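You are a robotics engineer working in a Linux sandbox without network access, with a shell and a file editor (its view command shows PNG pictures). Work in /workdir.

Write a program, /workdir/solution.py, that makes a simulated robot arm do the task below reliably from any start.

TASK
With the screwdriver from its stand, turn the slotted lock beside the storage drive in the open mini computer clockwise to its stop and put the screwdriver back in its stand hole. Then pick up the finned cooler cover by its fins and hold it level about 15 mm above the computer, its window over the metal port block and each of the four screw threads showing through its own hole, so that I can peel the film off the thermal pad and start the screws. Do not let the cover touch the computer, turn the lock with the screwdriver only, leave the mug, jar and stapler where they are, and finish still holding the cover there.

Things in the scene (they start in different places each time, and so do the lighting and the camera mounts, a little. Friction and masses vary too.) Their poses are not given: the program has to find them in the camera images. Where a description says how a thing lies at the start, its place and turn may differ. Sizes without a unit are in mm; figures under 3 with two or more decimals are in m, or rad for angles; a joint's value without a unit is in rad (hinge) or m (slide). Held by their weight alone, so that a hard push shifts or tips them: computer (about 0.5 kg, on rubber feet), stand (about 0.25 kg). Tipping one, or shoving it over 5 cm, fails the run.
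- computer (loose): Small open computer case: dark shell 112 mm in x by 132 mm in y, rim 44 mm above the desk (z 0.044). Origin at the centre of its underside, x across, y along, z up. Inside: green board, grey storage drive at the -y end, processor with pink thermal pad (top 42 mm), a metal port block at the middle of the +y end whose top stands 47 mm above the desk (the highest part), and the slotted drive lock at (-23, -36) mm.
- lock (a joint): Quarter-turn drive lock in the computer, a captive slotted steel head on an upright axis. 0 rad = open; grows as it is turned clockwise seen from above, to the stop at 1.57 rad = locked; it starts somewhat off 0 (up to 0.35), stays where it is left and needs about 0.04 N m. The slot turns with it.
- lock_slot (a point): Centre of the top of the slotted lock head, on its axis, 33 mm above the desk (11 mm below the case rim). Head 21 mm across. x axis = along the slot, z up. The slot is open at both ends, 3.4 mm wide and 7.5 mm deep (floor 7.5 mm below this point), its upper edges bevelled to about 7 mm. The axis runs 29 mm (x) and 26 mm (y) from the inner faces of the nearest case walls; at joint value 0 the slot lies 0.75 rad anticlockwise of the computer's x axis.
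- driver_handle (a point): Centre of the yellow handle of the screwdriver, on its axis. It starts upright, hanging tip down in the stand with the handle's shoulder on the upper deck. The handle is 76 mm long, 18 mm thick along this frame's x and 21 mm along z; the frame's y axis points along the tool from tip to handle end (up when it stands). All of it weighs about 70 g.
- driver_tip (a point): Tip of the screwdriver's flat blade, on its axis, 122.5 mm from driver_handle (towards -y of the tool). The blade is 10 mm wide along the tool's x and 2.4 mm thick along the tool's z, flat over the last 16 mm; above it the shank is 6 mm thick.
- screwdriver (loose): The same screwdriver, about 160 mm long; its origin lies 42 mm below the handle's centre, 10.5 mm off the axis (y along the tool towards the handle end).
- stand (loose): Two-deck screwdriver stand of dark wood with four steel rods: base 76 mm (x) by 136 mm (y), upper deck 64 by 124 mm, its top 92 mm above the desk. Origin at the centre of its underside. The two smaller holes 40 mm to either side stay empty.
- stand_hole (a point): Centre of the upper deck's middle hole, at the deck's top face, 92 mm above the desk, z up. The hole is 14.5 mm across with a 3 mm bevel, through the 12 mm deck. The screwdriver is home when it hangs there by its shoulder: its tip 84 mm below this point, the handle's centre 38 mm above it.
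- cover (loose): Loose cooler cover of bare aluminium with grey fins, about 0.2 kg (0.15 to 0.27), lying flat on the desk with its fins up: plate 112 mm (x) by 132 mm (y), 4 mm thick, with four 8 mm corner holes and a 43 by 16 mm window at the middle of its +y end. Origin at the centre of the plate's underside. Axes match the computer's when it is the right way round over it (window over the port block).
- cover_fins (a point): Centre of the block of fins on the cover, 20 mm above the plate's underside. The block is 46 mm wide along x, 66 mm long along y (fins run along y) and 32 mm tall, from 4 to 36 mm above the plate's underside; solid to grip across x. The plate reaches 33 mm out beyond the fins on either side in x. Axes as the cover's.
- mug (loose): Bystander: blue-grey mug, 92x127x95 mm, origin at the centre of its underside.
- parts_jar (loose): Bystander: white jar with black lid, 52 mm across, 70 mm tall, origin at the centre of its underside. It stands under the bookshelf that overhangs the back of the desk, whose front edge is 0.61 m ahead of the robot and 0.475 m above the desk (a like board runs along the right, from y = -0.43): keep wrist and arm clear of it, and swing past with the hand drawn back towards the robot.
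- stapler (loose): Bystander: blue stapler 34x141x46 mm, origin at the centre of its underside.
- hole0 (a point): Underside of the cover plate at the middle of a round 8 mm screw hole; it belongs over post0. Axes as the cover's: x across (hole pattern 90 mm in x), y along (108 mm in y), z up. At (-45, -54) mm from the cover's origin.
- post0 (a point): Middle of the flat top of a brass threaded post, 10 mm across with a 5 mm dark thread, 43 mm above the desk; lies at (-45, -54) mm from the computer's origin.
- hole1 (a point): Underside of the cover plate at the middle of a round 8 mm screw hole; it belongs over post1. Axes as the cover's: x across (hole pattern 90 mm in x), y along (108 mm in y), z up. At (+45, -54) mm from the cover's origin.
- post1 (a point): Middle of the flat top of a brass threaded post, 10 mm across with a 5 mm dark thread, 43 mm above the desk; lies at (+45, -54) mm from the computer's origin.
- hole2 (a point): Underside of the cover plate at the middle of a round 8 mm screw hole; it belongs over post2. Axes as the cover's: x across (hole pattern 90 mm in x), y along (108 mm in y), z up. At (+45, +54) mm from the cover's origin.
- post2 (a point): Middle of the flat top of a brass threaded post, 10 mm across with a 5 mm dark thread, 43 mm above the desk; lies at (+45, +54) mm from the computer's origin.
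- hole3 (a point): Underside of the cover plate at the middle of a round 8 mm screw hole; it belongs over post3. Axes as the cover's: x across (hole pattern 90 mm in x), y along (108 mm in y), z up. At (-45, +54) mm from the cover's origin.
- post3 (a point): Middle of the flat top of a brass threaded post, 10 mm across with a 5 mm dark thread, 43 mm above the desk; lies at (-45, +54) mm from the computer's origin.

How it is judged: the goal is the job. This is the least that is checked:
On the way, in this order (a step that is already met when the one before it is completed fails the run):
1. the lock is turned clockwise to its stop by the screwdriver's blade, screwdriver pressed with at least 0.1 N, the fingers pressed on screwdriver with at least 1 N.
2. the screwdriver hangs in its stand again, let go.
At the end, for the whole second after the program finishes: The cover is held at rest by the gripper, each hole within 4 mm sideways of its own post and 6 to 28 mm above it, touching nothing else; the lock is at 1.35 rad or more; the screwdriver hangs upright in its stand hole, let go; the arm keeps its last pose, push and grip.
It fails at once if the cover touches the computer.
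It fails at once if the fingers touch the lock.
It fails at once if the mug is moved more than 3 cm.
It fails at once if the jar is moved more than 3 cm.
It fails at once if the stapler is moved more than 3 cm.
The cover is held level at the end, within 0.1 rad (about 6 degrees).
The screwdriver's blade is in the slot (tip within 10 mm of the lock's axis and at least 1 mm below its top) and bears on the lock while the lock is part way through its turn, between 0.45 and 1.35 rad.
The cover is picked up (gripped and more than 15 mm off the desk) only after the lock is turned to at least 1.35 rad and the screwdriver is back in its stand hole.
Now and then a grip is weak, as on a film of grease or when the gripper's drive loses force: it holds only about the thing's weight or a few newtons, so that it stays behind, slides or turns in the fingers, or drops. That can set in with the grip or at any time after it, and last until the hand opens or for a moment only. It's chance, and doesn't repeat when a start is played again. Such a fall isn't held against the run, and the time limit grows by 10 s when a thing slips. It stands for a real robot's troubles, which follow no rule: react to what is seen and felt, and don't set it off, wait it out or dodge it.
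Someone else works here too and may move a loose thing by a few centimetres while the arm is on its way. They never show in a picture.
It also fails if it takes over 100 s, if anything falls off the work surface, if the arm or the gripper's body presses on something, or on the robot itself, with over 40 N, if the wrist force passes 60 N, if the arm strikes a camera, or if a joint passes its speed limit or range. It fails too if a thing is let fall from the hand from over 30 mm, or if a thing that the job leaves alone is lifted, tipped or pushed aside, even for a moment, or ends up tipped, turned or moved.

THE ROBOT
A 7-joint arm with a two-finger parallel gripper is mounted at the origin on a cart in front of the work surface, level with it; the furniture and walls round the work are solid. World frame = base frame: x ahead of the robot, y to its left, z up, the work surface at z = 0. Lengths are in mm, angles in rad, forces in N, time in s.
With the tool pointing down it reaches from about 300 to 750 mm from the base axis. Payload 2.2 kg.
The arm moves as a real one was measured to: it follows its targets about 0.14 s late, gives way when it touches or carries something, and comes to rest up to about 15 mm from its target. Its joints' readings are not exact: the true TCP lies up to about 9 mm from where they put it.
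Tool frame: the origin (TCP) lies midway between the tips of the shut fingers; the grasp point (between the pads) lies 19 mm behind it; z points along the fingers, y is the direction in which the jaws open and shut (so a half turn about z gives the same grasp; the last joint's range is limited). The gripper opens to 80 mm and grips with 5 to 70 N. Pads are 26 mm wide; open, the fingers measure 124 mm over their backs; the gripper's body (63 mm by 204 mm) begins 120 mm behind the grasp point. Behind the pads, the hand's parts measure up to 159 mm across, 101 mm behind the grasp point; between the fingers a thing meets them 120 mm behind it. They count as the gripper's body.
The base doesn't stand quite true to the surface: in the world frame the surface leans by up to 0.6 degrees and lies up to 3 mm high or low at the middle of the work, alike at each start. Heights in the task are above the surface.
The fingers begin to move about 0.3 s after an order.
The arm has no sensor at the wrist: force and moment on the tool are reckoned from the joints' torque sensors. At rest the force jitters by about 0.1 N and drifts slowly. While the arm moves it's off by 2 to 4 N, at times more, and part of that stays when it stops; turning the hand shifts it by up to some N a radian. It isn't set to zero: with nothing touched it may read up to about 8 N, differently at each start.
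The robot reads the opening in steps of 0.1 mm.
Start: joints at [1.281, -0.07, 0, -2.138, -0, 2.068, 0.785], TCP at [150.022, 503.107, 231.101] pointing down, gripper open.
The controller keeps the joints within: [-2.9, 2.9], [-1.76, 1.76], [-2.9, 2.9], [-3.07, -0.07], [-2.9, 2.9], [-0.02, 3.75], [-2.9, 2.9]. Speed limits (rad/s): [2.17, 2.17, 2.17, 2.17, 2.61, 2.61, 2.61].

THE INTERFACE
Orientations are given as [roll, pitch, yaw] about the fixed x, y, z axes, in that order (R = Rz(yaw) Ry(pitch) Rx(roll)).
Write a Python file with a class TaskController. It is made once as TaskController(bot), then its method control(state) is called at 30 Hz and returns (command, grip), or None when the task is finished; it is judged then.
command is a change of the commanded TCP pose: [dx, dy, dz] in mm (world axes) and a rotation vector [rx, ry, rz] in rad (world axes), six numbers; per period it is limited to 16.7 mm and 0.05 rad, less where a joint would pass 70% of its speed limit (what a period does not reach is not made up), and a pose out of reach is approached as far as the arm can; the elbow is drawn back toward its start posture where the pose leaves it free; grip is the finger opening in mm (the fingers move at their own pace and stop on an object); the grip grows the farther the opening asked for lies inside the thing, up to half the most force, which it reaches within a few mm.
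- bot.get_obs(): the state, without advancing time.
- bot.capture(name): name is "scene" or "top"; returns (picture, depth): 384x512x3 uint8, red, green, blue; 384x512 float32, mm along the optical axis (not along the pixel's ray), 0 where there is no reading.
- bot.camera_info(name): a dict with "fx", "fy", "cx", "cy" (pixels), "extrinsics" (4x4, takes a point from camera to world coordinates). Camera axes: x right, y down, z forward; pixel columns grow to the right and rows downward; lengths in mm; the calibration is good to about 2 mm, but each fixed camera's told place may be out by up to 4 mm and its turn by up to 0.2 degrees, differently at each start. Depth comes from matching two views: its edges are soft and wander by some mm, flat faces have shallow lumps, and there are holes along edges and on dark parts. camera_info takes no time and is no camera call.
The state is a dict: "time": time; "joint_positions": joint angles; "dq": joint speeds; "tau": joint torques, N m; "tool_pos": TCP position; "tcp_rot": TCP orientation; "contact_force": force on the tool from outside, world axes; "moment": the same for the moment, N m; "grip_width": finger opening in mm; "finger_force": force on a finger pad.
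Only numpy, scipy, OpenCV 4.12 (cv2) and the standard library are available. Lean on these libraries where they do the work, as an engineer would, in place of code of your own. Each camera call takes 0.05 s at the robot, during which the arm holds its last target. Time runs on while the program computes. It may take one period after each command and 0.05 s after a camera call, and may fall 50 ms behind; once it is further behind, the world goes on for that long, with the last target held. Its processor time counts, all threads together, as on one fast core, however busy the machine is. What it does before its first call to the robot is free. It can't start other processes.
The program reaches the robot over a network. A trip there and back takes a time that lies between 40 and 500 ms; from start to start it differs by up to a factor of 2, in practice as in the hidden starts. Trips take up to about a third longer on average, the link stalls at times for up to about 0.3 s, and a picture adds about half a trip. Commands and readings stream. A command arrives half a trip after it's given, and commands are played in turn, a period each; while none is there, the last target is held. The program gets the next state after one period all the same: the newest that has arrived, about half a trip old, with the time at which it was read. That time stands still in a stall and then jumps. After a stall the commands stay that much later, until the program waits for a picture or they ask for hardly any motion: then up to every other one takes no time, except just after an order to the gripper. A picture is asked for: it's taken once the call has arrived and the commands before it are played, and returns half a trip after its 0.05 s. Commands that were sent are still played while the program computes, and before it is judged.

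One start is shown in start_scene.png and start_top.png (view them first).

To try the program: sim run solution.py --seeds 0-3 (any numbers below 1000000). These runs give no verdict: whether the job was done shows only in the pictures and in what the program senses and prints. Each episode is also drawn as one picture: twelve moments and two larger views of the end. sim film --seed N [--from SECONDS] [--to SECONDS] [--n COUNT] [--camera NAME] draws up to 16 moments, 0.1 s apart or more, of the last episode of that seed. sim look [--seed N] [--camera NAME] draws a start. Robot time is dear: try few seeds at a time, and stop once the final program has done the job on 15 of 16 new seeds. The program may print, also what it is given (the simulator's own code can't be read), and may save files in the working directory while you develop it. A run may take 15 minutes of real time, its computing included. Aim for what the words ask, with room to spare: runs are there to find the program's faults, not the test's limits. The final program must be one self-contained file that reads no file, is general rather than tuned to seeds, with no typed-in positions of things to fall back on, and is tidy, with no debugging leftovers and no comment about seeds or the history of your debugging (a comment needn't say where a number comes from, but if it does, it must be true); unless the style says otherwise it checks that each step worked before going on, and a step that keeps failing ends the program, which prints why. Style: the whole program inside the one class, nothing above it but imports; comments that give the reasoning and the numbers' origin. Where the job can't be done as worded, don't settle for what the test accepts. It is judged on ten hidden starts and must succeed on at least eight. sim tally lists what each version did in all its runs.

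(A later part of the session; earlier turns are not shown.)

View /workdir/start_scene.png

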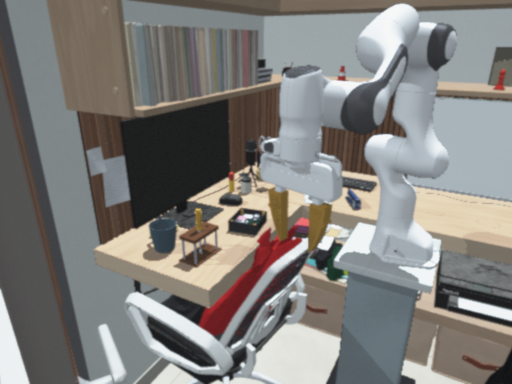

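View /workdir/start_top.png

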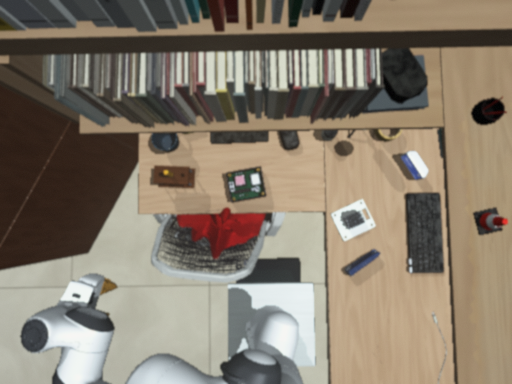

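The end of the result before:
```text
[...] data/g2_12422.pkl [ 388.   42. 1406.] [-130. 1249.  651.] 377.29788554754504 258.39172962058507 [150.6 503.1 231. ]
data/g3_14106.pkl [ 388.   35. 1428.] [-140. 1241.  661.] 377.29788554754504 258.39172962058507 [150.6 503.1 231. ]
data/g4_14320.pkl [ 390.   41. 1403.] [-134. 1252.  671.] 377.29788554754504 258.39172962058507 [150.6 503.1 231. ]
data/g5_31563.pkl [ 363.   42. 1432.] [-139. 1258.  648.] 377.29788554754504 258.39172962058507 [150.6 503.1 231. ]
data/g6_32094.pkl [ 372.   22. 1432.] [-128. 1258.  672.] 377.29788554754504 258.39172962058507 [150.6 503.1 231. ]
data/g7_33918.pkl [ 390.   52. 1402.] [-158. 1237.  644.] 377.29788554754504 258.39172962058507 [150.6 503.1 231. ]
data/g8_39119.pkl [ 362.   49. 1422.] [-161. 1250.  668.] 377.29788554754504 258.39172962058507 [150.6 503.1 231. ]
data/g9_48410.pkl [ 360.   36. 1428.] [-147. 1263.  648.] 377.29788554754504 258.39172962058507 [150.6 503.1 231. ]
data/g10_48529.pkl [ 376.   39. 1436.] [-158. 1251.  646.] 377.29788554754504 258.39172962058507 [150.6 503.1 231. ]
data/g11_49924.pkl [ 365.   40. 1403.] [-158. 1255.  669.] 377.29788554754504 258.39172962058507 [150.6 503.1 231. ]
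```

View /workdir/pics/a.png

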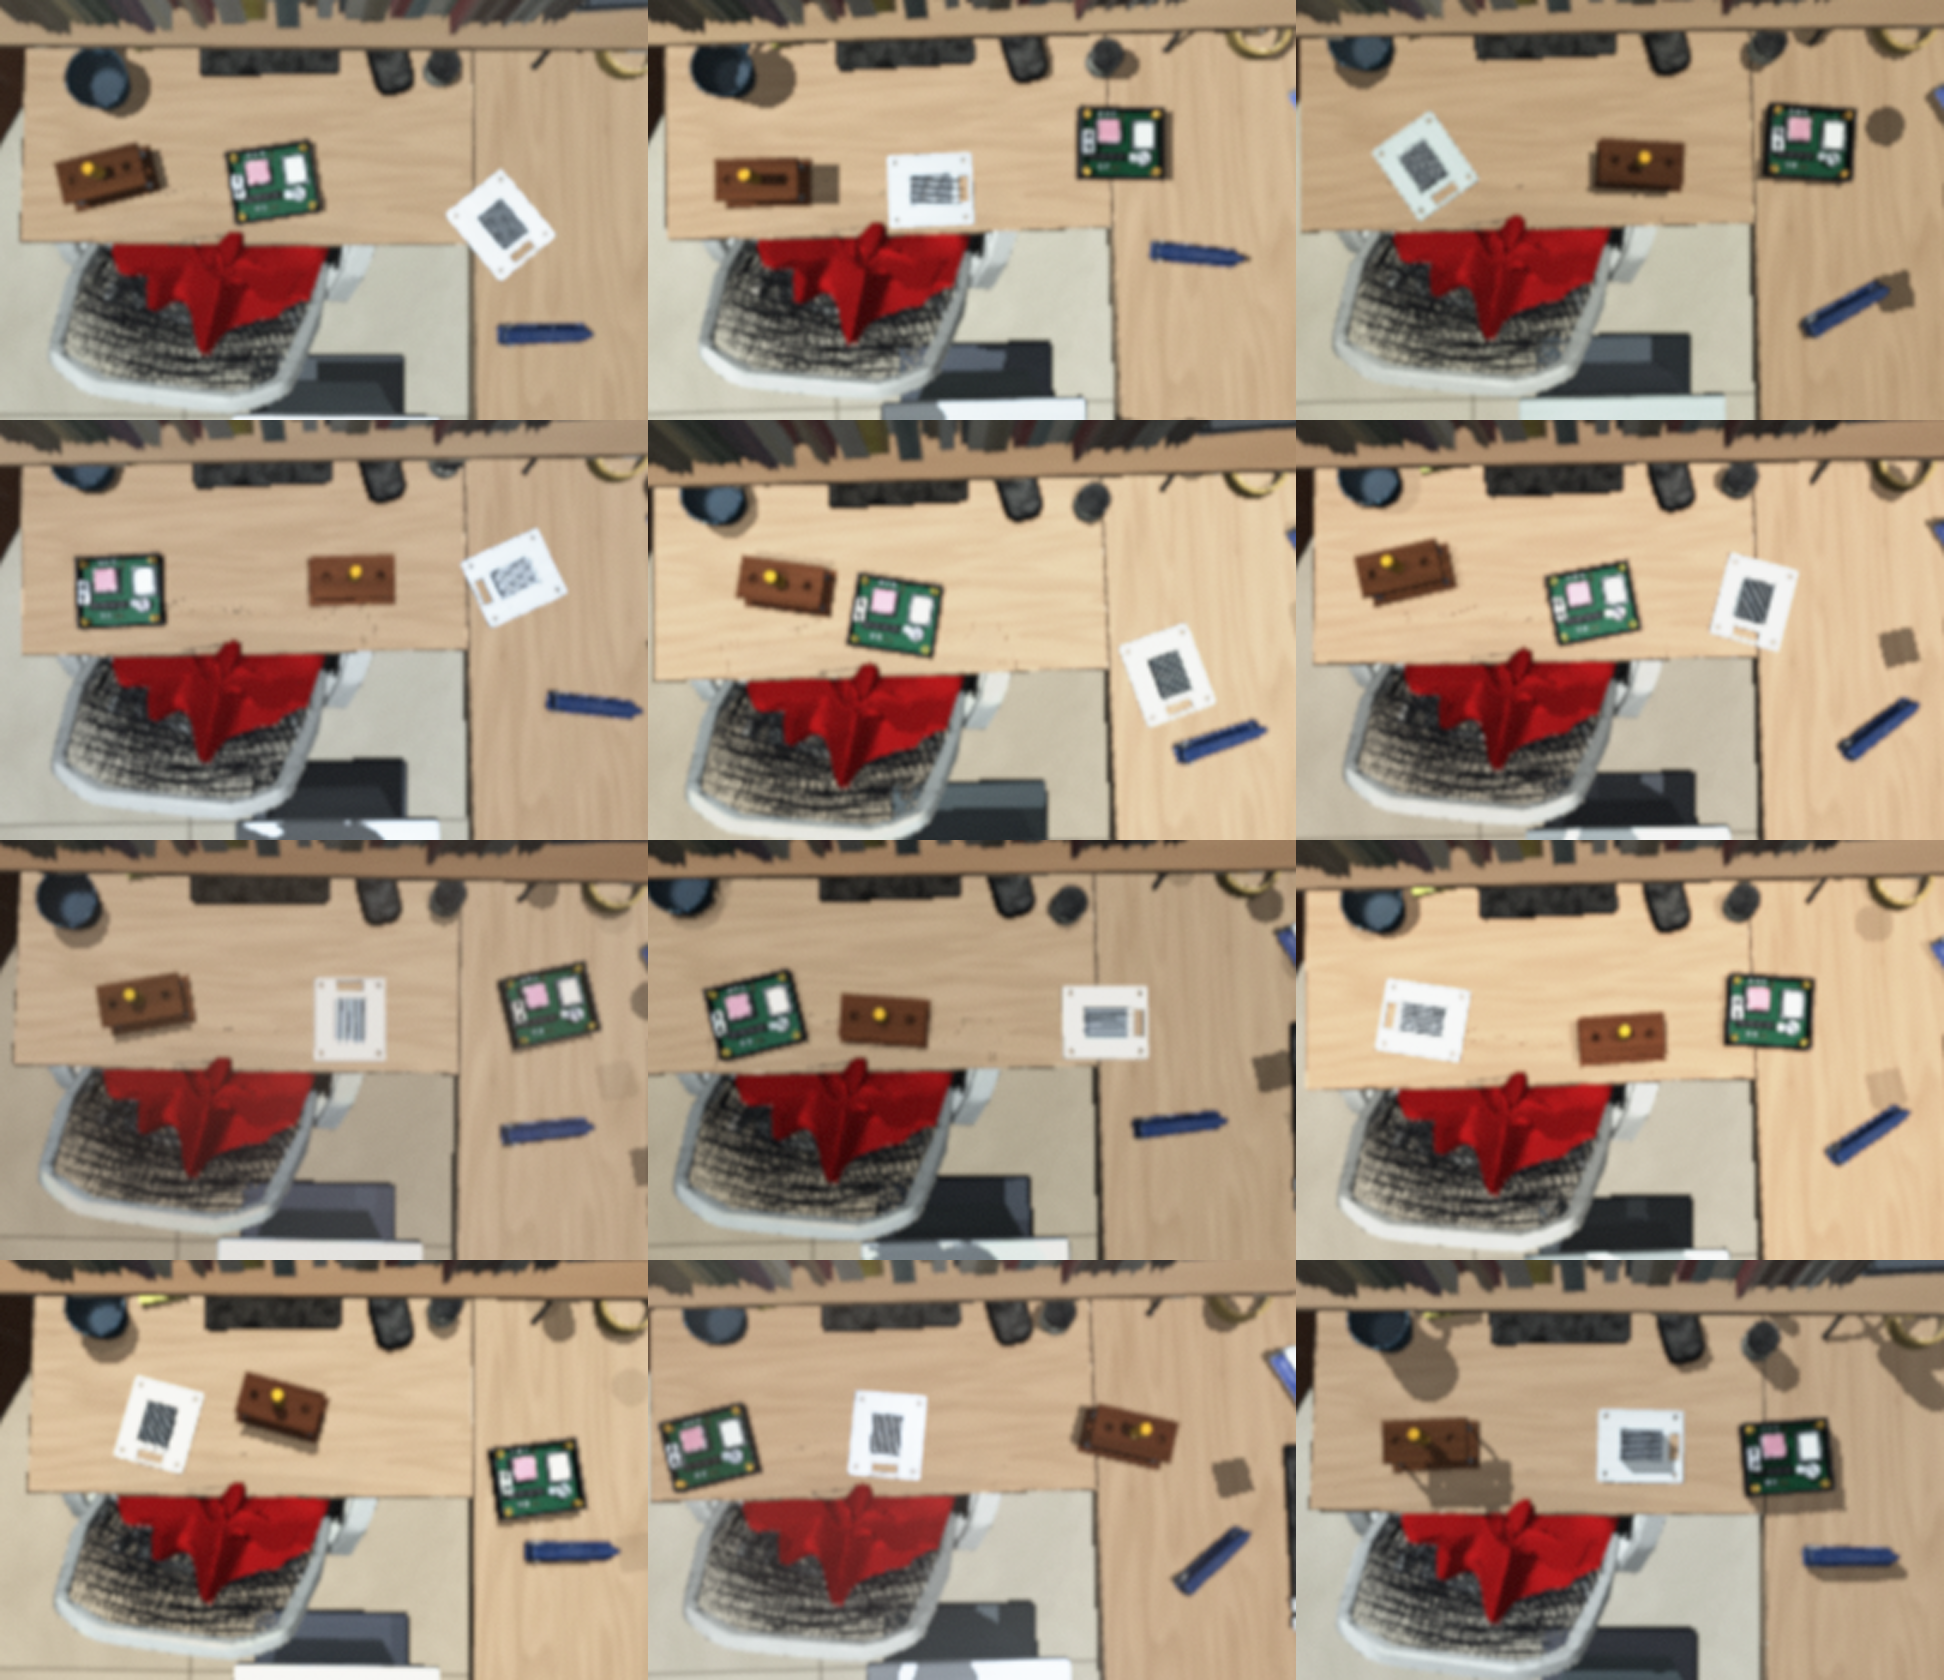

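```bash
cd /workdir; cat > dev/base.py <<'E'
import numpy as np, pickle, time, os
from scipy.spatial.transform import Rotation as Rot
def down(yaw,tilt=0,tilt2=0):
    return Rot.from_euler('xyz',[np.pi,0,yaw]).as_matrix()@Rot.from_rotvec([tilt2,tilt,0]).as_matrix()
class Base:
    def __init__(self, bot):
        self.bot=bot; self.s=bot.get_obs()
        self.p=self.s['tool_pos'].copy(); self.R=Rot.from_euler('xyz',self.s['tcp_rot']).as_matrix()
        self.grip=80; self.log=[]; self.pics=[]; self.tag=''
        self.g=self.run()
    def control(self,s):
        self.s=s; self.log.append((self.tag,s,self.p.copy(),self.R.copy(),self.grip))
        try: p,R=next(self.g)
        except StopIteration:
            pickle.dump(dict(log=self.log,pics=self.pics,info={c:self.bot.camera_info(c) for c in('top','scene')}),open('/workdir/data/%s.pkl'%self.name,'wb')); return None
        c=np.r_[p-self.p,Rot.from_matrix(R@self.R.T).as_rotvec()]
        self.p,self.R=np.array(p,float),R
        return c,self.grip
    def move(self,p,R=None,v=300,w=1.2,T=None):
        p0,R0=self.p.copy(),self.R.copy(); R=R0 if R is None else R; p=np.array(p,float)
        rv=Rot.from_matrix(R@R0.T).as_rotvec()
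        T=T or max(1.5*np.linalg.norm(p-p0)/v,1.5*np.linalg.norm(rv)/w,.3); n=int(T*30)
        for i in range(1,n+1):
            s=i/n; s=s*s*(3-2*s)
            yield p0+s*(p-p0),Rot.from_rotvec(s*rv).as_matrix()@R0
    def wait(self,t):
        for i in range(int(t*30)): yield self.p,self.R
    def snap(self,n):
        a={c:self.bot.capture(c) for c in('top','scene')}
        self.pics.append((n,a,self.bot.get_obs()))
E
cat dev/base.py - > dev/e1.py <<'E'
class TaskController(Base):
    name='e1'
    def run(self):
        self.snap('start')
        self.tag='move'
        yield from self.move([490,350,230],down(np.pi/2)); yield from self.wait(1.5)
        self.snap('hover')
        self.tag='ramp'
        for d in ([10,0,0],[-10,0,0],[0,10,0],[0,-10,0],[0,0,-10],[0,0,10]):
            p0=self.p.copy()
            for i in range(30): yield p0+np.array(d)*(i+1)/30,self.R
            yield from self.wait(.5)
        self.tag='tilt'
        yield from self.move([490,350,230],down(0)); yield from self.wait(.8); self.snap('yaw0')
        yield from self.move([490,350,230],down(np.pi/2)); yield from self.wait(.8); self.snap('yaw90')
        yield from self.move([490,350,230],down(np.pi/2,-.3)); yield from self.wait(.8); self.snap('t-')
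        self.grip=0; yield from self.wait(1.5); self.snap('shut')
        yield from self.move([490,40,100],down(np.pi/2)); yield from self.wait(.8); self.snap('c0')
        yield from self.move([490,40,100],down(np.pi/2,.3)); yield from self.wait(.8); self.snap('c+')
        yield from self.move([490,40,100],down(np.pi/2,-.3)); yield from self.wait(.8); self.snap('c-')
        yield from self.move([460,-380,100],down(np.pi/2)); yield from self.wait(.8); self.snap('r0')
E
sim run dev/e1.py --seeds 0
cat > dev/plog.py <<'E'
import pickle,sys,numpy as np
from scipy.spatial.transform import Rotation as Rot
np.set_printoptions(precision=2,suppress=True,linewidth=200)
d=pickle.load(open('data/%s.pkl'%sys.argv[1],'rb'))
a,b,k=float(sys.argv[2]),float(sys.argv[3]),int(sys.argv[4])
for tag,s,p,R,g in d['log'][::k]:
    if a<=s['time']<=b:
        e=Rot.from_matrix(Rot.from_euler('xyz',s['tcp_rot']).as_matrix()@R.T).as_rotvec()
        f=lambda v,w,n:' '.join('%*.*f'%(w,n,x) for x in v)
        print('%5.2f'%s['time'],tag[:8],f(s['tool_pos'],6,1),'|e',f(s['tool_pos']-p,5,1),'|r',f(e*1000,4,0),'|F',f(s['contact_force'],4,1),'|M',f(s['moment'],5,2),'|%.1f %.1f'%(s['grip_width'],s['finger_force']),'q7 %.3f t7 %.3f'%(s['joint_positions'][6],s['tau'][6]))
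E
python3 dev/plog.py e1 0 100 5
```

```bash
python3 -c "import matplotlib; print(matplotlib.__version__)"
```

```text
seed 0: ran (34.89 s, 0.08 s of it while the program computed)
  peaks (forces smoothed over 0.04 s; joint_speed as a share of its limit): {'wrist_N': 2.87, 'joint_speed': 0.61}
seed 0 drawn, picture: /workdir/pics/film_13_0.png
1 run
 0.00   150.6  503.1  231.0 |e   0.0   0.0   0.0 |r    0    0    0 |F  1.6  1.0 -1.5 |M  0.13 -0.34 -0.09 |80.5 0.0 q7 0.785 t7 -0.095
 0.53 move  150.6  503.1  231.0 |e  -7.9   3.6   0.0 |r    0   -0   -7 |F  1.5  0.6 -1.6 |M  0.07 -0.33 -0.07 |80.5 0.0 q7 0.785 t7 -0.105
 0.70 move  152.5  502.5  231.0 |e -27.7  12.8   0.1 |r    0    0  -28 |F  0.1  1.4 -2.5 |M  0.18 -0.16 -0.07 |80.5 0.0 q7 0.784 t7 -0.524
 0.88 move  166.0  498.0  230.8 |e -46.6  22.9  -0.1 |r    0    2  -47 |F -0.5  0.9 -1.6 |M  0.11 -0.01 -0.03 |80.1 0.0 q7 0.748 t7 -0.499
 1.05 move  188.9  489.1  230.0 |e -63.8  32.0  -0.7 |r   -1    4  -63 |F -0.2  2.0 -3.3 |M  0.25 -0.15 -0.09 |80.0 0.0 q7 0.682 t7 -0.509
 1.21 move  222.4  474.4  229.5 |e -74.9  37.5  -1.0 |r   -1    7  -74 |F  0.3  1.6 -2.2 |M  0.21 -0.19 -0.07 |80.0 0.0 q7 0.585 t7 -0.437
 1.36 move  259.9  454.9  229.4 |e -83.5  38.8  -1.0 |r    1    9  -84 |F -0.8  2.9 -2.2 |M  0.40  0.01 -0.11 |80.0 0.0 q7 0.474 t7 -0.442
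 1.54 move  306.6  426.5  229.2 |e -81.5  30.5  -1.1 |r    3   11  -81 |F -1.1  0.8 -2.9 |M  0.05  0.03 -0.02 |80.0 0.0 q7 0.328 t7 -0.430
 1.69 move  346.4  405.6  229.8 |e -81.7  27.6  -0.3 |r    7    7  -80 |F -2.2  0.9 -2.5 |M  0.10  0.24 -0.01 |80.0 0.0 q7 0.209 t7 -0.423
 1.88 move  395.4  383.2  229.9 |e -65.0  19.8  -0.2 |r    6   -6  -64 |F -0.5  2.2 -3.4 |M  0.29 -0.07 -0.10 |80.0 0.0 q7 0.074 t7 -0.439
 2.03 move  433.2  366.3  228.9 |e -48.9  12.7  -1.1 |r    1  -15  -51 |F -1.2  2.0 -2.6 |M  0.29  0.13 -0.08 |80.0 0.0 q7 -0.027 t7 -0.428
 2.20 move  463.4  353.1  227.9 |e -26.6   3.1  -2.1 |r   -3  -17  -32 |F -2.4  3.0 -2.3 |M  0.49  0.33 -0.10 |80.0 0.0 q7 -0.110 t7 -0.382
 2.36 move  482.2  345.4  227.0 |e  -7.8  -4.6  -3.0 |r   -7  -16  -17 |F -1.6  0.8 -4.2 |M  0.08  0.12 -0.02 |80.0 0.0 q7 -0.159 t7 -0.377
 2.55 move  490.0  343.5  226.3 |e  -0.0  -6.5  -3.7 |r  -10  -16  -12 |F -1.0  0.9 -2.7 |M  0.12  0.08 -0.03 |80.0 0.0 q7 -0.175 t7 -0.383
 2.71 move  488.8  346.1  226.4 |e  -1.2  -3.9  -3.6 |r   -9  -15   -8 |F -1.4  0.9 -3.4 |M  0.11  0.08 -0.01 |80.0 0.0 q7 -0.175 t7 -0.322
 2.88 move  488.1  347.3  226.5 |e  -1.9  -2.7  -3.5 |r   -7  -14   -5 |F -1.7  0.7 -2.7 |M  0.08  0.17 -0.00 |80.0 0.0 q7 -0.175 t7 -0.289
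 3.02 move  488.2  347.4  226.4 |e  -1.8  -2.6  -3.6 |r   -6  -13   -6 |F -1.0  1.0 -3.0 |M  0.12  0.04 -0.04 |80.0 0.0 q7 -0.175 t7 -0.322
 3.21 move  488.2  347.5  226.3 |e  -1.8  -2.5  -3.7 |r   -5  -11   -6 |F -0.4  0.7 -3.0 |M  0.06 -0.07 -0.03 |80.0 0.0 q7 -0.175 t7 -0.270
 3.36 move  488.0  347.9  226.3 |e  -2.0  -2.1  -3.7 |r   -4  -10   -6 |F -1.2  0.6 -2.4 |M  0.05  0.09 -0.01 |80.0 0.0 q7 -0.175 t7 -0.265
 3.54 move  487.8  348.2  226.2 |e  -2.2  -1.8  -3.8 |r   -2   -9   -5 |F -2.2  1.7 -2.1 |M  0.24  0.27 -0.06 |80.0 0.0 q7 -0.175 t7 -0.280
 3.72 move  487.7  348.5  226.1 |e  -2.3  -1.5  -3.9 |r   -1   -8   -5 |F -2.1  1.3 -2.9 |M  0.15  0.21 -0.03 |80.0 0.0 q7 -0.175 t7 -0.261
 4.31 ramp  487.5  348.9  226.1 |e  -4.1  -1.1  -3.9 |r    1   -7   -5 |F -2.0  1.4 -2.8 |M  0.19  0.21 -0.05 |80.0 0.0 q7 -0.175 t7 -0.267
 4.48 ramp  487.8  349.0  226.4 |e  -5.5  -1.0  -3.6 |r    2   -7   -5 |F -2.2  1.6 -2.4 |M  0.20  0.25 -0.04 |80.0 0.0 q7 -0.175 t7 -0.235
 4.65 ramp  488.7  348.7  227.1 |e  -6.3  -1.3  -2.9 |r    3   -7   -6 |F -3.0  0.9 -2.5 |M  0.09  0.37 -0.00 |80.0 0.0 q7 -0.175 t7 -0.264
 4.79 ramp  489.9  348.6  227.4 |e  -6.7  -1.4  -2.6 |r    4   -7   -8 |F -3.0  1.4 -2.8 |M  0.17  0.38 -0.03 |80.0 0.0 q7 -0.175 t7 -0.321
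 4.98 ramp  491.7  348.8  227.2 |e  -6.6  -1.2  -2.8 |r    4   -7   -9 |F -2.9  1.1 -3.2 |M  0.10  0.34 -0.01 |80.0 0.0 q7 -0.175 t7 -0.336
 5.16 ramp  493.3  349.0  227.1 |e  -6.7  -1.0  -2.9 |r    4   -6  -11 |F -3.4  0.7 -2.3 |M  0.05  0.46  0.02 |80.0 0.0 q7 -0.175 t7 -0.348
 5.33 ramp  494.9  349.2  227.0 |e  -5.1  -0.8  -3.0 |r    5   -6  -12 |F -2.5  1.4 -3.2 |M  0.16  0.27 -0.03 |80.0 0.0 q7 -0.175 t7 -0.382
 5.49 ramp  495.9  349.4  226.9 |e  -4.1  -0.6  -3.1 |r    5   -5  -13 |F -2.2  0.8 -2.1 |M  0.08  0.26 -0.00 |80.0 0.0 q7 -0.175 t7 -0.374
 5.63 ramp  496.0  349.7  226.9 |e  -4.0  -0.3  -3.1 |r    6   -5  -13 |F -2.5  1.1 -2.4 |M  0.12  0.29 -0.01 |80.0 0.0 q7 -0.175 t7 -0.364
 5.82 ramp  495.8  350.0  226.9 |e  -2.5  -0.0  -3.1 |r    6   -4  -12 |F -2.2  1.1 -2.4 |M  0.12  0.25 -0.02 |80.0 0.0 q7 -0.175 t7 -0.368
 5.99 ramp  495.4  350.4  226.8 |e  -1.2   0.4  -3.2 |r    7   -3  -11 |F -1.6  1.1 -2.2 |M  0.12  0.17 -0.03 |80.0 0.0 q7 -0.175 t7 -0.336
 6.15 ramp  494.7  351.1  226.7 |e  -0.3   1.1  -3.3 |r    7   -3  -10 |F -1.3  2.1 -3.1 |M  0.28  0.05 -0.08 |80.0 0.0 q7 -0.175 t7 -0.364
 6.32 ramp  493.9  352.0  226.7 |e   0.6   2.0  -3.3 |r    8   -2   -8 |F -1.1  2.0 -2.9 |M  0.24  0.03 -0.08 |80.0 0.0 q7 -0.175 t7 -0.205
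 6.47 ramp  493.3  352.7  226.6 |e   1.7   2.7  -3.4 |r    8   -1   -7 |F -1.2  1.7 -2.1 |M  0.22  0.08 -0.07 |80.0 0.0 q7 -0.175 t7 -0.165
 6.66 ramp  492.5  353.5  226.5 |e   2.5   3.5  -3.5 |r    9    0   -5 |F -1.3  2.2 -1.9 |M  0.30  0.11 -0.09 |80.0 0.0 q7 -0.175 t7 -0.169
 6.82 ramp  491.8  354.2  226.4 |e   1.8   4.2  -3.6 |r    9    1   -3 |F -2.5  2.3 -2.8 |M  0.31  0.27 -0.07 |80.0 0.0 q7 -0.175 t7 -0.140
 6.98 ramp  491.4  354.8  226.4 |e   1.4   4.8  -3.6 |r    9    1   -2 |F -2.7  2.7 -2.3 |M  0.37  0.31 -0.09 |80.0 0.0 q7 -0.175 t7 -0.153
 7.15 ramp  491.4  354.8  226.4 |e   1.4   4.8  -3.6 |r   10    2   -2 |F -2.7  2.5 -2.4 |M  0.35  0.33 -0.08 |80.0 0.0 q7 -0.175 t7 -0.125
 7.33 ramp  491.4  354.8  226.4 |e   1.4   3.1  -3.6 |r   10    2   -3 |F -2.3  2.4 -2.6 |M  0.33  0.23 -0.09 |80.0 0.0 q7 -0.175 t7 -0.081
 7.49 ramp  491.0  355.3  226.3 |e   1.0   2.0  -3.7 |r   10    2   -2 |F -1.2  2.0 -2.6 |M  0.26  0.05 -0.07 |80.0 0.0 q7 -0.175 t7 -0.067
 7.66 ramp  490.1  356.5  226.3 |e   0.1   1.5  -3.7 |r   11    3    1 |F -0.0  2.6 -2.8 |M  0.33 -0.17 -0.12 |80.0 0.0 q7 -0.175 t7 -0.029
 7.83 ramp  489.3  357.7  226.3 |e  -0.7   1.0  -3.7 |r   11    3    3 |F -0.4  2.2 -2.8 |M  0.29 -0.11 -0.10 |80.0 0.0 q7 -0.175 t7 0.077
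 7.97 ramp  488.6  358.6  226.3 |e  -1.4   0.3  -3.7 |r   12    3    5 |F -0.6  1.4 -2.4 |M  0.16 -0.06 -0.06 |80.0 0.0 q7 -0.175 t7 0.087
 8.15 ramp  487.7  359.7  226.3 |e  -2.3  -0.3  -3.7 |r   12    4    7 |F -0.5  2.1 -1.9 |M  0.27 -0.06 -0.09 |80.0 0.0 q7 -0.175 t7 0.174
 8.32 ramp  487.0  360.8  226.3 |e  -3.0   0.8  -3.7 |r   12    4    9 |F -1.9  1.2 -0.7 |M  0.13  0.26 -0.03 |80.0 0.0 q7 -0.175 t7 0.228
 8.49 ramp  486.4  361.5  226.3 |e  -3.6   1.5  -3.7 |r   13    4   11 |F -1.8  0.9 -1.0 |M  0.08  0.22 -0.02 |80.0 0.0 q7 -0.175 t7 0.330
 8.64 ramp  486.4  361.5  226.3 |e  -3.6   1.5  -3.7 |r   13    4   11 |F -1.9  1.0 -1.1 |M  0.10  0.22 -0.03 |80.0 0.0 q7 -0.175 t7 0.320
 8.82 ramp  486.5  361.4  226.3 |e  -3.5   3.1  -3.7 |r   13    4   10 |F -1.7  1.1 -1.3 |M  0.12  0.19 -0.03 |80.0 0.0 q7 -0.175 t7 0.300
 8.99 ramp  486.7  361.1  226.2 |e  -3.3   4.4  -3.8 |r   13    5   10 |F -2.1  0.7 -0.9 |M  0.03  0.27 -0.00 |80.0 0.0 q7 -0.175 t7 0.184
 9.16 ramp  487.5  360.1  226.3 |e  -2.5   5.1  -3.7 |r   13    5    8 |F -2.5  1.2 -1.7 |M  0.11  0.29 -0.03 |80.0 0.0 q7 -0.175 t7 0.198
 9.32 ramp  488.3  359.0  226.3 |e  -1.7   5.6  -3.7 |r   13    4    5 |F -2.3  1.6 -0.4 |M  0.21  0.33 -0.04 |80.0 0.0 q7 -0.175 t7 0.133
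 9.45 ramp  488.9  358.1  226.2 |e  -1.1   6.4  -3.8 |r   13    4    4 |F -2.5  1.5 -1.9 |M  0.17  0.29 -0.04 |80.0 0.0 q7 -0.175 t7 0.048
 9.65 ramp  489.8  356.9  226.2 |e  -0.2   6.9  -3.8 |r   12    4    2 |F -2.6  0.3 -1.9 |M -0.02  0.30  0.02 |80.0 0.0 q7 -0.175 t7 0.086
 9.80 ramp  490.4  356.0  226.2 |e   0.4   6.0  -3.8 |r   12    4    0 |F -1.9 -0.0 -1.8 |M -0.08  0.22  0.03 |80.0 0.0 q7 -0.175 t7 0.023
 9.98 ramp  491.1  355.1  226.2 |e   1.1   5.1  -3.8 |r   12    4   -1 |F -2.1 -0.6 -0.5 |M -0.16  0.31  0.07 |80.0 0.0 q7 -0.175 t7 0.047
10.15 ramp  491.1  355.1  226.2 |e   1.1   5.1  -3.8 |r   12    4   -1 |F -2.2  0.2 -0.5 |M -0.03  0.31  0.03 |80.0 0.0 q7 -0.175 t7 0.027
10.32 ramp  491.0  355.2  226.2 |e   1.0   5.2  -2.1 |r   12    4   -1 |F -2.1 -0.4 -0.8 |M -0.13  0.28  0.05 |80.0 0.0 q7 -0.175 t7 0.098
10.49 ramp  491.0  355.2  226.2 |e   1.0   5.2  -0.4 |r   12    4   -1 |F -2.2 -0.0 -0.9 |M -0.07  0.28  0.03 |80.0 0.0 q7 -0.175 t7 0.027
10.65 ramp  491.0  355.1  226.1 |e   1.0   5.1   1.1 |r   12    4   -1 |F -1.8 -0.2 -0.6 |M -0.10  0.25  0.04 |80.0 0.0 q7 -0.175 t7 0.021
10.82 ramp  490.3  354.7  225.2 |e   0.3   4.7   1.9 |r   11    6   -1 |F -2.2  0.7  0.0 |M  0.07  0.33 -0.00 |80.0 0.0 q7 -0.175 t7 0.079
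10.97 ramp  489.5  354.0  224.0 |e  -0.5   4.0   2.3 |r    9    8   -1 |F -1.4  1.8 -2.1 |M  0.25  0.11 -0.08 |80.0 0.0 q7 -0.175 t7 -0.007
11.16 ramp  488.5  353.3  222.6 |e  -1.5   3.3   2.6 |r    8   10   -1 |F -2.6  1.4 -3.3 |M  0.15  0.23 -0.05 |80.0 0.0 q7 -0.175 t7 -0.023
11.29 ramp  487.8  352.8  221.6 |e  -2.2   2.8   1.6 |r    7   12   -1 |F -3.7  0.9 -3.2 |M  0.07  0.41  0.00 |80.0 0.0 q7 -0.175 t7 0.031
11.48 ramp  487.2  352.4  220.7 |e  -2.8   2.4   0.7 |r    6   13   -0 |F -2.9  1.6 -3.5 |M  0.18  0.27 -0.03 |80.0 0.0 q7 -0.175 t7 -0.022
11.66 ramp  487.2  352.4  220.6 |e  -2.8   2.4   0.6 |r    5   13   -0 |F -2.8  1.9 -3.0 |M  0.24  0.28 -0.06 |80.0 0.0 q7 -0.175 t7 -0.002
11.82 ramp  487.2  352.4  220.6 |e  -2.8   2.4  -1.1 |r    6   13   -0 |F -2.6  1.9 -3.1 |M  0.23  0.25 -0.06 |80.0 0.0 q7 -0.175 t7 0.003
11.99 ramp  487.2  352.4  220.6 |e  -2.8   2.4  -2.7 |r    6   13   -0 |F -2.5  1.8 -3.1 |M  0.22  0.21 -0.07 |80.0 0.0 q7 -0.175 t7 -0.065
12.15 ramp  487.2  352.4  220.6 |e  -2.8   2.4  -4.4 |r    6   13   -0 |F -2.4  1.8 -3.2 |M  0.22  0.18 -0.05 |80.0 0.0 q7 -0.175 t7 -0.038
12.32 ramp  487.2  352.4  220.6 |e  -2.8   2.4  -6.1 |r    6   14   -0 |F -2.6  2.0 -3.2 |M  0.24  0.22 -0.07 |80.0 0.0 q7 -0.175 t7 -0.010
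12.48 ramp  487.2  352.4  220.6 |e  -2.8   2.4  -7.7 |r    6   14   -0 |F -2.5  2.0 -3.1 |M  0.26  0.21 -0.07 |80.0 0.0 q7 -0.175 t7 -0.008
12.64 ramp  487.2  352.5  220.6 |e  -2.8   2.5  -9.4 |r    6   14   -0 |F -2.5  2.1 -3.1 |M  0.27  0.20 -0.08 |80.0 0.0 q7 -0.175 t7 -0.050
12.82 ramp  487.6  352.8  221.2 |e  -2.4   2.8  -8.8 |r    6   13    0 |F -1.3  2.7 -2.8 |M  0.39  0.03 -0.12 |80.0 0.0 q7 -0.175 t7 -0.057
12.98 ramp  488.1  353.2  221.9 |e  -1.9   3.2  -8.1 |r    7   11    0 |F -1.2  0.8 -2.2 |M  0.09  0.03 -0.03 |80.0 0.0 q7 -0.175 t7 -0.012
13.15 ramp  488.2  353.2  222.0 |e  -1.8   3.2  -8.0 |r    7   11    0 |F -0.9  1.0 -2.0 |M  0.09  0.01 -0.03 |80.0 0.0 q7 -0.175 t7 0.019
13.31 tilt  488.2  353.2  222.0 |e  -1.8   3.2  -8.0 |r    8   11   33 |F -1.1  0.8 -2.0 |M  0.06  0.04 -0.02 |80.0 0.0 q7 -0.175 t7 0.049
13.48 tilt  488.3  353.0  222.0 |e  -1.7   3.0  -8.0 |r    8   11  119 |F -2.4  1.6 -2.0 |M  0.21  0.26 -0.03 |80.0 0.0 q7 -0.170 t7 0.436
13.62 tilt  488.4  352.8  222.0 |e  -1.6   2.8  -8.0 |r    9   10  212 |F -0.4 -0.4 -2.9 |M -0.15 -0.13  0.03 |80.0 0.0 q7 -0.127 t7 0.486
13.81 tilt  488.4  352.8  222.0 |e  -1.6   2.8  -8.0 |r    9   10  268 |F -0.6  1.9 -1.2 |M  0.26 -0.01 -0.05 |80.0 0.0 q7 -0.012 t7 0.304
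13.99 tilt  488.4  352.8  222.0 |e  -1.6   2.8  -8.0 |r    9   10  296 |F  0.8  2.9 -1.5 |M  0.42 -0.23 -0.14 |80.0 0.0 q7 0.152 t7 0.219
14.16 tilt  488.7  352.4  222.0 |e  -1.3   2.4  -8.0 |r    9   10  324 |F  2.4  1.0 -1.9 |M  0.07 -0.48 -0.11 |80.0 0.0 q7 0.326 t7 0.281
14.32 tilt  489.6  351.3  222.0 |e  -0.4   1.3  -8.0 |r    9    9  341 |F  3.9  0.0 -1.7 |M -0.07 -0.73 -0.16 |80.0 0.0 q7 0.506 t7 0.180
14.49 tilt  490.3  350.3  222.1 |e   0.3   0.3  -7.9 |r    8    9  317 |F  5.6 -0.7 -2.0 |M -0.20 -1.00 -0.24 |80.0 0.0 q7 0.714 t7 0.059
14.66 tilt  490.3  350.3  222.1 |e   0.3   0.3  -7.9 |r    6    8  283 |F  7.2 -1.2 -3.5 |M -0.33 -1.27 -0.34 |80.0 0.0 q7 0.906 t7 -0.054
14.82 tilt  490.3  350.3  222.1 |e   0.3   0.3  -7.9 |r    5    8  230 |F  7.2 -3.8 -2.2 |M -0.72 -1.24 -0.35 |80.0 0.0 q7 1.079 t7 -0.022
14.98 tilt  490.4  350.1  222.1 |e   0.4   0.1  -7.9 |r    4    8  164 |F  6.4 -4.0 -3.0 |M -0.77 -1.08 -0.33 |80.0 0.0 q7 1.215 t7 -0.044
15.15 tilt  490.6  349.9  222.1 |e   0.6  -0.1  -7.9 |r    4    8   75 |F  6.0 -6.2 -2.5 |M -1.11 -1.01 -0.33 |80.0 0.0 q7 1.315 t7 -0.083
15.32 tilt  490.6  349.8  222.2 |e   0.6  -0.2  -7.8 |r    3    8   28 |F  8.2 -6.8 -2.2 |M -1.17 -1.37 -0.45 |80.0 0.0 q7 1.362 t7 -0.115
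15.49 tilt  490.6  349.8  222.1 |e   0.6  -0.2  -7.9 |r    3    8   17 |F  6.9 -6.8 -2.9 |M -1.23 -1.16 -0.39 |80.0 0.0 q7 1.373 t7 -0.052
15.65 tilt  490.6  349.9  222.1 |e   0.6  -0.1  -7.9 |r    3    8   15 |F  7.9 -7.1 -3.3 |M -1.28 -1.30 -0.44 |80.0 0.0 q7 1.375 t7 -0.061
15.81 tilt  490.6  349.9  222.1 |e   0.6  -0.1  -7.9 |r    3    8   15 |F  8.0 -6.8 -3.3 |M -1.23 -1.33 -0.43 |80.0 0.0 q7 1.376 t7 -0.061
16.40 tilt  490.6  349.8  222.1 |e   0.6  -0.2  -7.9 |r    3    8    2 |F  7.6 -6.5 -3.2 |M -1.18 -1.27 -0.42 |80.0 0.0 q7 1.376 t7 -0.032
16.57 tilt  490.6  349.9  222.1 |e   0.6  -0.1  -7.9 |r    3    8  -67 |F  7.8 -6.4 -3.2 |M -1.18 -1.30 -0.43 |80.0 0.0 q7 1.376 t7 -0.242
16.74 tilt  490.1  350.6  222.1 |e   0.1   0.6  -7.9 |r    3    8 -177 |F  7.4 -5.4 -3.1 |M -0.99 -1.23 -0.42 |80.0 0.0 q7 1.367 t7 -0.893
16.91 tilt  489.0  352.0  222.1 |e  -1.0   2.0  -7.9 |r    3    9 -262 |F  8.6 -7.3 -2.9 |M -1.32 -1.43 -0.47 |80.0 0.0 q7 1.296 t7 -0.857
17.07 tilt  488.3  353.1  222.1 |e  -1.7   3.1  -7.9 |r    3    9 -328 |F  7.9 -3.6 -1.3 |M -0.62 -1.35 -0.41 |80.0 0.0 q7 1.179 t7 -0.755
17.24 tilt  488.0  353.5  222.1 |e  -2.0   3.5  -7.9 |r    4   11 -358 |F  6.2 -4.6 -2.8 |M -0.89 -1.07 -0.28 |80.0 0.0 q7 1.010 t7 -0.638
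17.41 tilt  488.1  353.3  222.0 |e  -1.9   3.3  -8.0 |r    4   11 -374 |F  6.4 -3.8 -2.4 |M -0.74 -1.12 -0.24 |80.0 0.0 q7 0.824 t7 -0.601
17.57 tilt  488.2  353.1  222.0 |e  -1.8   3.1  -8.0 |r    5   12 -368 |F  4.9 -0.3 -3.9 |M -0.22 -0.95 -0.21 |80.0 0.0 q7 0.626 t7 -0.541
17.75 tilt  488.1  353.2  222.0 |e  -1.9   3.2  -8.0 |r    5   12 -330 |F  2.1  1.8 -1.8 |M  0.23 -0.42 -0.14 |80.0 0.0 q7 0.420 t7 -0.436
17.88 tilt  488.1  353.2  222.0 |e  -1.9   3.2  -8.0 |r    5   12 -317 |F  3.0  0.7 -3.4 |M -0.01 -0.65 -0.13 |80.0 0.0 q7 0.270 t7 -0.431
18.06 tilt  488.1  353.3  222.0 |e  -1.9   3.3  -8.0 |r    6   12 -234 |F  0.8  2.5 -1.5 |M  0.37 -0.24 -0.12 |80.0 0.0 q7 0.097 t7 -0.396
18.23 tilt  488.1  353.3  222.0 |e  -1.9   3.3  -8.0 |r    6   11 -131 |F -1.9  0.1 -2.1 |M -0.04  0.18  0.03 |80.0 0.0 q7 -0.037 t7 -0.241
18.38 tilt  488.0  353.4  222.0 |e  -2.0   3.4  -8.0 |r    7   11  -59 |F -1.4  0.7 -1.5 |M  0.04  0.11  0.01 |80.0 0.0 q7 -0.108 t7 -0.336
18.58 tilt  488.0  353.4  222.0 |e  -2.0   3.4  -8.0 |r    7   11  -22 |F -0.6  0.9 -0.7 |M  0.11  0.02 -0.03 |80.0 0.0 q7 -0.145 t7 -0.385
18.73 tilt  488.0  353.3  222.0 |e  -2.0   3.3  -8.0 |r    6   11  -17 |F -1.8  1.5 -1.9 |M  0.18  0.18 -0.04 |80.0 0.0 q7 -0.150 t7 -0.411
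18.92 tilt  488.0  353.3  222.0 |e  -2.0   3.3  -8.0 |r    6   11  -16 |F -1.4  1.2 -1.8 |M  0.13  0.08 -0.04 |80.0 0.0 q7 -0.151 t7 -0.405
19.58 tilt  488.0  353.3  222.0 |e  -2.0   3.3  -8.0 |r   13   11  -16 |F -1.2  1.2 -2.0 |M  0.15  0.05 -0.05 |80.0 0.0 q7 -0.151 t7 -0.465
19.75 tilt  488.3  353.0  222.1 |e  -1.7   3.0  -7.9 |r  175    8  -16 |F -1.3  2.1 -2.3 |M  0.35  0.08 -0.09 |80.0 0.0 q7 -0.151 t7 -0.196
19.93 tilt  484.6  338.9  226.5 |e  -5.4 -11.1  -3.5 |r  210   11    5 |F -2.3  0.7 -3.3 |M  0.41  0.21 -0.12 |80.0 0.0 q7 -0.120 t7 0.387
20.08 tilt  479.1  338.5  232.2 |e -10.9 -11.5   2.2 |r   79   13   11 |F -2.5  2.9 -4.6 |M  0.91  0.08 -0.21 |80.0 0.0 q7 -0.047 t7 0.106
20.23 tilt  479.2  352.1  227.4 |e -10.8   2.1  -2.6 |r   30   11   17 |F -2.9  1.1 -5.4 |M  0.80  0.16 -0.07 |80.0 0.0 q7 -0.012 t7 0.285
20.41 tilt  484.0  353.2  221.9 |e  -6.0   3.2  -8.1 |r   19   13   12 |F -1.8  0.5 -5.4 |M  0.77  0.02 -0.08 |80.0 0.0 q7 -0.009 t7 0.161
20.59 tilt  487.7  349.9  223.5 |e  -2.3  -0.1  -6.5 |r   18   11    4 |F -0.9  1.8 -4.9 |M  1.02 -0.11 -0.13 |80.0 0.0 q7 -0.009 t7 -0.079
21.18 tilt  488.2  350.0  224.6 |e  -1.8   0.0  -5.4 |r   16    8    4 |F -2.0  1.6 -4.7 |M  0.95  0.07 -0.14 |80.0 0.0 q7 -0.009 t7 0.046
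21.35 tilt  488.3  349.9  224.6 |e  -1.7  -0.1  -5.4 |r   16    8    4 |F -2.1  1.8 -4.1 |M  0.99  0.12 -0.16 |80.0 0.0 q7 -0.009 t7 0.011
21.52 tilt  488.5  349.6  224.7 |e  -1.5  -0.4  -5.3 |r   15    7    3 |F -1.9  2.7 -4.9 |M  1.15  0.05 -0.20 |80.0 0.0 q7 -0.009 t7 -0.114
21.68 tilt  488.6  349.4  224.7 |e  -1.4  -0.6  -5.3 |r   14    6    3 |F -1.6  2.3 -5.7 |M  1.13 -0.05 -0.16 |71.5 0.0 q7 -0.009 t7 -0.124
21.86 tilt  488.8  349.3  224.9 |e  -1.2  -0.7  -5.1 |r   13    5    3 |F -1.4  2.4 -5.3 |M  1.14 -0.06 -0.17 |54.3 0.0 q7 -0.009 t7 -0.123
22.02 tilt  488.9  349.1  224.9 |e  -1.1  -0.9  -5.1 |r   12    4    3 |F -1.7  2.5 -5.1 |M  1.14  0.02 -0.18 |38.5 0.0 q7 -0.009 t7 -0.051
22.15 tilt  489.1  348.9  225.0 |e  -0.9  -1.1  -5.0 |r   11    3    3 |F -1.8  2.4 -5.1 |M  1.12  0.03 -0.17 |25.1 0.0 q7 -0.009 t7 -0.097
22.33 tilt  489.2  348.7  225.1 |e  -0.8  -1.3  -4.9 |r   10    3    3 |F -1.8  2.5 -5.2 |M  1.15  0.02 -0.18 |6.9 0.0 q7 -0.009 t7 -0.128
22.52 tilt  489.3  348.7  225.1 |e  -0.7  -1.3  -4.9 |r   10    2    3 |F -1.7  3.0 -5.1 |M  1.23  0.01 -0.20 |0.5 0.0 q7 -0.009 t7 -0.119
23.25 tilt  489.7  348.2  225.4 |e  -0.3  -1.4  -4.5 |r    7   -0    2 |F -1.7  1.7 -5.0 |M  1.01  0.02 -0.14 |0.5 0.0 q7 -0.009 t7 -0.157
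23.41 tilt  489.7  348.1  225.4 |e  -0.3  10.4   0.5 |r   -5   -0    2 |F -1.7  1.8 -5.2 |M  1.04  0.00 -0.15 |0.5 0.0 q7 -0.009 t7 -0.134
23.58 tilt  491.4  345.3  225.1 |e   1.4  33.7  11.2 |r  -32   -1   -3 |F -1.5 -0.3 -4.3 |M  0.64 -0.01 -0.01 |0.5 0.0 q7 -0.009 t7 -0.434
23.74 tilt  497.6  334.7  217.3 |e   7.6  59.6  18.7 |r  -64   -6   -7 |F -1.1  3.6 -5.6 |M  1.29 -0.10 -0.14 |0.5 0.0 q7 -0.019 t7 -0.606
23.92 tilt  504.7  305.2  201.2 |e  14.7  73.3  20.8 |r  -88  -10   -5 |F -1.4  3.2 -4.6 |M  1.15  0.01 -0.15 |0.5 0.0 q7 -0.059 t7 -0.581
24.06 tilt  508.4  269.3  187.2 |e  18.4  83.6  26.1 |r -103   -6   -6 |F -2.4  1.0 -5.3 |M  0.74  0.15 -0.08 |0.5 0.0 q7 -0.113 t7 -0.434
24.06 tilt  508.4  269.3  187.2 |e  18.4 129.0  45.1 |r -147   -6   -6 |F -2.4  1.0 -5.3 |M  0.74  0.15 -0.08 |0.5 0.0 q7 -0.113 t7 -0.434
24.41 tilt  501.7  195.4  162.8 |e  11.7  96.1  38.0 |r -130    4  -14 |F -2.3  0.2 -2.8 |M  0.41  0.21 -0.08 |0.5 0.0 q7 -0.228 t7 -0.484
24.58 tilt  499.2  182.0  153.4 |e   9.2 115.5  42.3 |r -131    0   -2 |F -2.4  3.9 -1.4 |M  0.87  0.25 -0.09 |0.5 0.0 q7 -0.276 t7 -0.520
24.73 tilt  501.2  143.3  136.3 |e  11.2  97.7  34.0 |r -118    4   -2 |F -3.2  2.4 -1.6 |M  0.62  0.42 -0.12 |0.5 0.0 q7 -0.370 t7 -0.497
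24.90 tilt  500.8   90.7  116.3 |e  10.8  50.7  16.3 |r  -81   10   -7 |F -1.3  0.1 -1.8 |M  0.20  0.12 -0.05 |0.5 0.0 q7 -0.505 t7 -0.428
25.09 tilt  497.0   53.4  101.5 |e   7.0  13.4   1.5 |r  -45   13   -8 |F -1.3  0.7 -2.6 |M  0.22  0.07 -0.07 |0.5 0.0 q7 -0.621 t7 -0.429
25.23 tilt  494.7   39.4   95.7 |e   4.7  -0.6  -4.3 |r  -29   14   -7 |F -2.3  0.0 -2.8 |M  0.07  0.22 -0.03 |0.5 0.0 q7 -0.671 t7 -0.378
25.42 tilt  493.9   34.7   93.9 |e   3.9  -5.3  -6.1 |r  -25   14   -7 |F -0.4  1.9 -1.9 |M  0.33 -0.06 -0.11 |0.5 0.0 q7 -0.687 t7 -0.527
25.59 tilt  493.8   37.5   93.9 |e   3.8  -2.5  -6.1 |r  -23   14   -3 |F -1.3  1.1 -1.8 |M  0.17  0.08 -0.04 |0.5 0.0 q7 -0.687 t7 -0.263
26.38 tilt  493.8   38.2   93.6 |e   3.8  -1.8  -6.4 |r  -47   14   -2 |F -1.8  0.7 -0.4 |M  0.12  0.23 -0.01 |0.5 0.0 q7 -0.687 t7 -0.288
26.54 tilt  493.8   39.7   93.6 |e   3.8  -0.3  -6.4 |r -221   15   -3 |F -2.3  1.5 -1.8 |M  0.13  0.24 -0.02 |0.5 0.0 q7 -0.697 t7 -0.524
26.69 tilt  493.4   48.1   93.5 |e   3.4   8.1  -6.5 |r -217   18   -3 |F -2.1  3.4 -1.8 |M  0.19  0.22 -0.03 |0.5 0.0 q7 -0.826 t7 -0.641
26.88 tilt  492.6   41.5   95.9 |e   2.6   1.5  -4.1 |r  -58    9   -2 |F -2.0  0.1 -0.3 |M -0.35  0.27  0.05 |0.5 0.0 q7 -1.085 t7 -0.082
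26.92 tilt  492.3   36.9   96.2 |e   2.3  -3.1  -3.8 |r  -42    6   -3 |F -1.9 -0.4 -0.9 |M -0.50  0.23  0.03 |0.5 0.0 q7 -1.115 t7 -0.170
27.21 tilt  491.8   34.2   96.8 |e   1.8  -5.8  -3.2 |r  -22    4   -2 |F -2.0  2.4  0.1 |M -0.19  0.30  0.01 |0.5 0.0 q7 -1.150 t7 -0.255
27.38 tilt  491.6   37.9   96.8 |e   1.6  -2.1  -3.2 |r  -21    4    4 |F -0.5  0.5 -0.4 |M -0.54  0.03  0.01 |0.5 0.0 q7 -1.150 t7 -0.152
28.15 tilt  491.6   38.4   96.7 |e   1.6  -1.6  -3.3 |r   -6    4    4 |F -2.3  1.4  0.4 |M -0.32  0.37  0.06 |0.5 0.0 q7 -1.150 t7 -0.158
28.31 tilt  491.5   38.8   96.7 |e   1.5  -1.2  -3.3 |r  124    4    5 |F -2.4  0.9  0.5 |M -0.39  0.37  0.07 |0.5 0.0 q7 -1.150 t7 0.193
28.42 tilt  491.5   38.3   95.9 |e   1.5  -1.7  -4.1 |r  301    7   10 |F -2.2  0.7 -0.0 |M -0.31  0.28  0.04 |0.5 0.0 q7 -1.127 t7 0.652
28.42 tilt  491.5   38.3   95.9 |e   1.5  -1.7  -4.1 |r  482    8    9 |F -2.2  0.7 -0.0 |M -0.31  0.28  0.04 |0.5 0.0 q7 -1.127 t7 0.652
28.82 tilt  493.2   42.3   92.8 |e   3.2   2.3  -7.2 |r  369   18   11 |F -3.4  1.5 -2.1 |M  0.22  0.40 -0.02 |0.5 0.0 q7 -0.830 t7 0.733
28.98 tilt  492.1   31.0   92.5 |e   2.1  -9.0  -7.5 |r  232   15    8 |F -1.3  0.2 -3.2 |M  0.19  0.04 -0.08 |0.5 0.0 q7 -0.634 t7 0.351
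29.16 tilt  484.8   40.8   95.5 |e  -5.2   0.8  -4.5 |r   76    8   10 |F -2.5  1.0 -3.7 |M  0.57  0.21 -0.05 |0.5 0.0 q7 -0.386 t7 0.187
29.32 tilt  482.8   48.7   97.9 |e  -7.2   8.7  -2.1 |r   31    3   13 |F -1.8  2.2 -4.9 |M  0.95  0.01 -0.08 |0.5 0.0 q7 -0.313 t7 0.214
29.49 tilt  484.1   45.9   98.5 |e  -5.9   5.9  -1.5 |r   25    2   12 |F -1.7  0.3 -5.1 |M  0.74  0.02 -0.07 |0.5 0.0 q7 -0.310 t7 0.220
30.07 tilt  484.5   44.8   98.4 |e  -5.5   5.1  -1.6 |r   24    2   10 |F -2.3  1.7 -5.7 |M  1.00  0.11 -0.15 |0.5 0.0 q7 -0.310 t7 0.176
30.15 tilt  484.5   44.8   98.4 |e  -4.8  15.5  -1.6 |r   16    2   10 |F -2.3  1.8 -5.6 |M  1.00  0.11 -0.15 |0.5 0.0 q7 -0.310 t7 0.202
30.40 tilt  484.6   43.4   98.5 |e  -3.0  37.4  -1.5 |r   -1    2    8 |F -0.9  1.5 -5.8 |M  0.96 -0.14 -0.10 |0.5 0.0 q7 -0.310 t7 0.050
30.54 tilt  484.8   40.7   98.5 |e  -0.3  68.2  -1.5 |r  -25    2    2 |F -1.9  2.2 -4.5 |M  1.00  0.06 -0.12 |0.5 0.0 q7 -0.310 t7 -0.404
30.72 tilt  486.8   23.8   98.6 |e   4.5  92.7  -1.4 |r  -54    6   -9 |F -2.2  2.8 -4.4 |M  1.06  0.11 -0.15 |0.5 0.0 q7 -0.335 t7 -0.562
30.90 tilt  491.0  -13.4   96.4 |e  12.1 102.2  -3.6 |r  -77    8   -7 |F -1.0  3.1 -4.3 |M  1.12 -0.07 -0.14 |0.5 0.0 q7 -0.414 t7 -0.556
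31.05 tilt  490.9  -53.2   93.6 |e  15.5 111.8  -6.4 |r  -96   12   -5 |F -2.2  1.8 -4.9 |M  0.88  0.09 -0.13 |0.5 0.0 q7 -0.508 t7 -0.498
31.24 tilt  486.1 -107.6   93.3 |e  14.3 107.1  -6.7 |r  -94   16   -5 |F -0.9  3.3 -4.4 |M  1.02 -0.10 -0.18 |0.5 0.0 q7 -0.669 t7 -0.483
31.38 tilt  479.7 -148.6   93.9 |e  11.3 113.5  -6.1 |r  -94   16   -5 |F -0.4  3.1 -4.6 |M  0.91 -0.19 -0.17 |0.5 0.0 q7 -0.806 t7 -0.613
31.57 tilt  467.5 -199.7   97.4 |e   2.1 105.0  -2.6 |r  -77   10   -5 |F -1.5  2.5 -3.8 |M  0.70  0.05 -0.13 |0.5 0.0 q7 -0.993 t7 -0.519
31.73 tilt  462.4 -243.0  102.7 |e  -0.5  97.1   2.7 |r  -69   -6   -5 |F -2.5  0.9 -2.8 |M  0.32  0.26 -0.05 |0.5 0.0 q7 -1.150 t7 -0.370
31.82 tilt  459.9 -267.2  104.1 |e  -1.1  98.4   4.1 |r  -71   -9   -5 |F -1.6  2.3 -2.4 |M  0.52  0.16 -0.11 |0.5 0.0 q7 -1.232 t7 -0.439
32.07 tilt  454.8 -325.9  103.4 |e  -5.2  52.8   3.4 |r  -44   -5   -6 |F -1.9  1.0 -2.9 |M  0.22  0.18 -0.06 |0.5 0.0 q7 -1.407 t7 -0.388
32.23 tilt  452.4 -356.3  101.8 |e  -7.6  23.7   1.8 |r  -29    1   -7 |F -2.4  1.6 -3.4 |M  0.28  0.24 -0.08 |0.5 0.0 q7 -1.481 t7 -0.399
32.40 tilt  452.1 -374.7  100.2 |e  -7.9   5.3   0.2 |r  -20    5   -7 |F -1.0  2.3 -3.3 |M  0.40 -0.02 -0.14 |0.5 0.0 q7 -1.518 t7 -0.471
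32.58 tilt  454.1 -379.6   98.7 |e  -5.9   0.4  -1.3 |r  -16    7   -7 |F -1.8 -0.0 -2.9 |M -0.04  0.15  0.00 |0.5 0.0 q7 -1.524 t7 -0.336
32.73 tilt  456.5 -377.5   98.3 |e  -3.5   2.5  -1.7 |r  -12    5   -3 |F -1.7  2.5 -0.6 |M  0.40  0.24 -0.09 |0.5 0.0 q7 -1.524 t7 -0.325
32.89 tilt  457.7 -376.3   98.0 |e  -2.3   3.7  -2.0 |r   -9    2   -1 |F -4.4  1.6 -0.7 |M  0.23  0.70 -0.01 |0.5 0.0 q7 -1.524 t7 -0.175
```

```text
Traceback (most recent call last):
  File "<string>", line 1, in <module>
    import matplotlib; print(matplotlib.__version__)
    ^^^^^^^^^^^^^^^^^
ModuleNotFoundError: No module named 'matplotlib'
```

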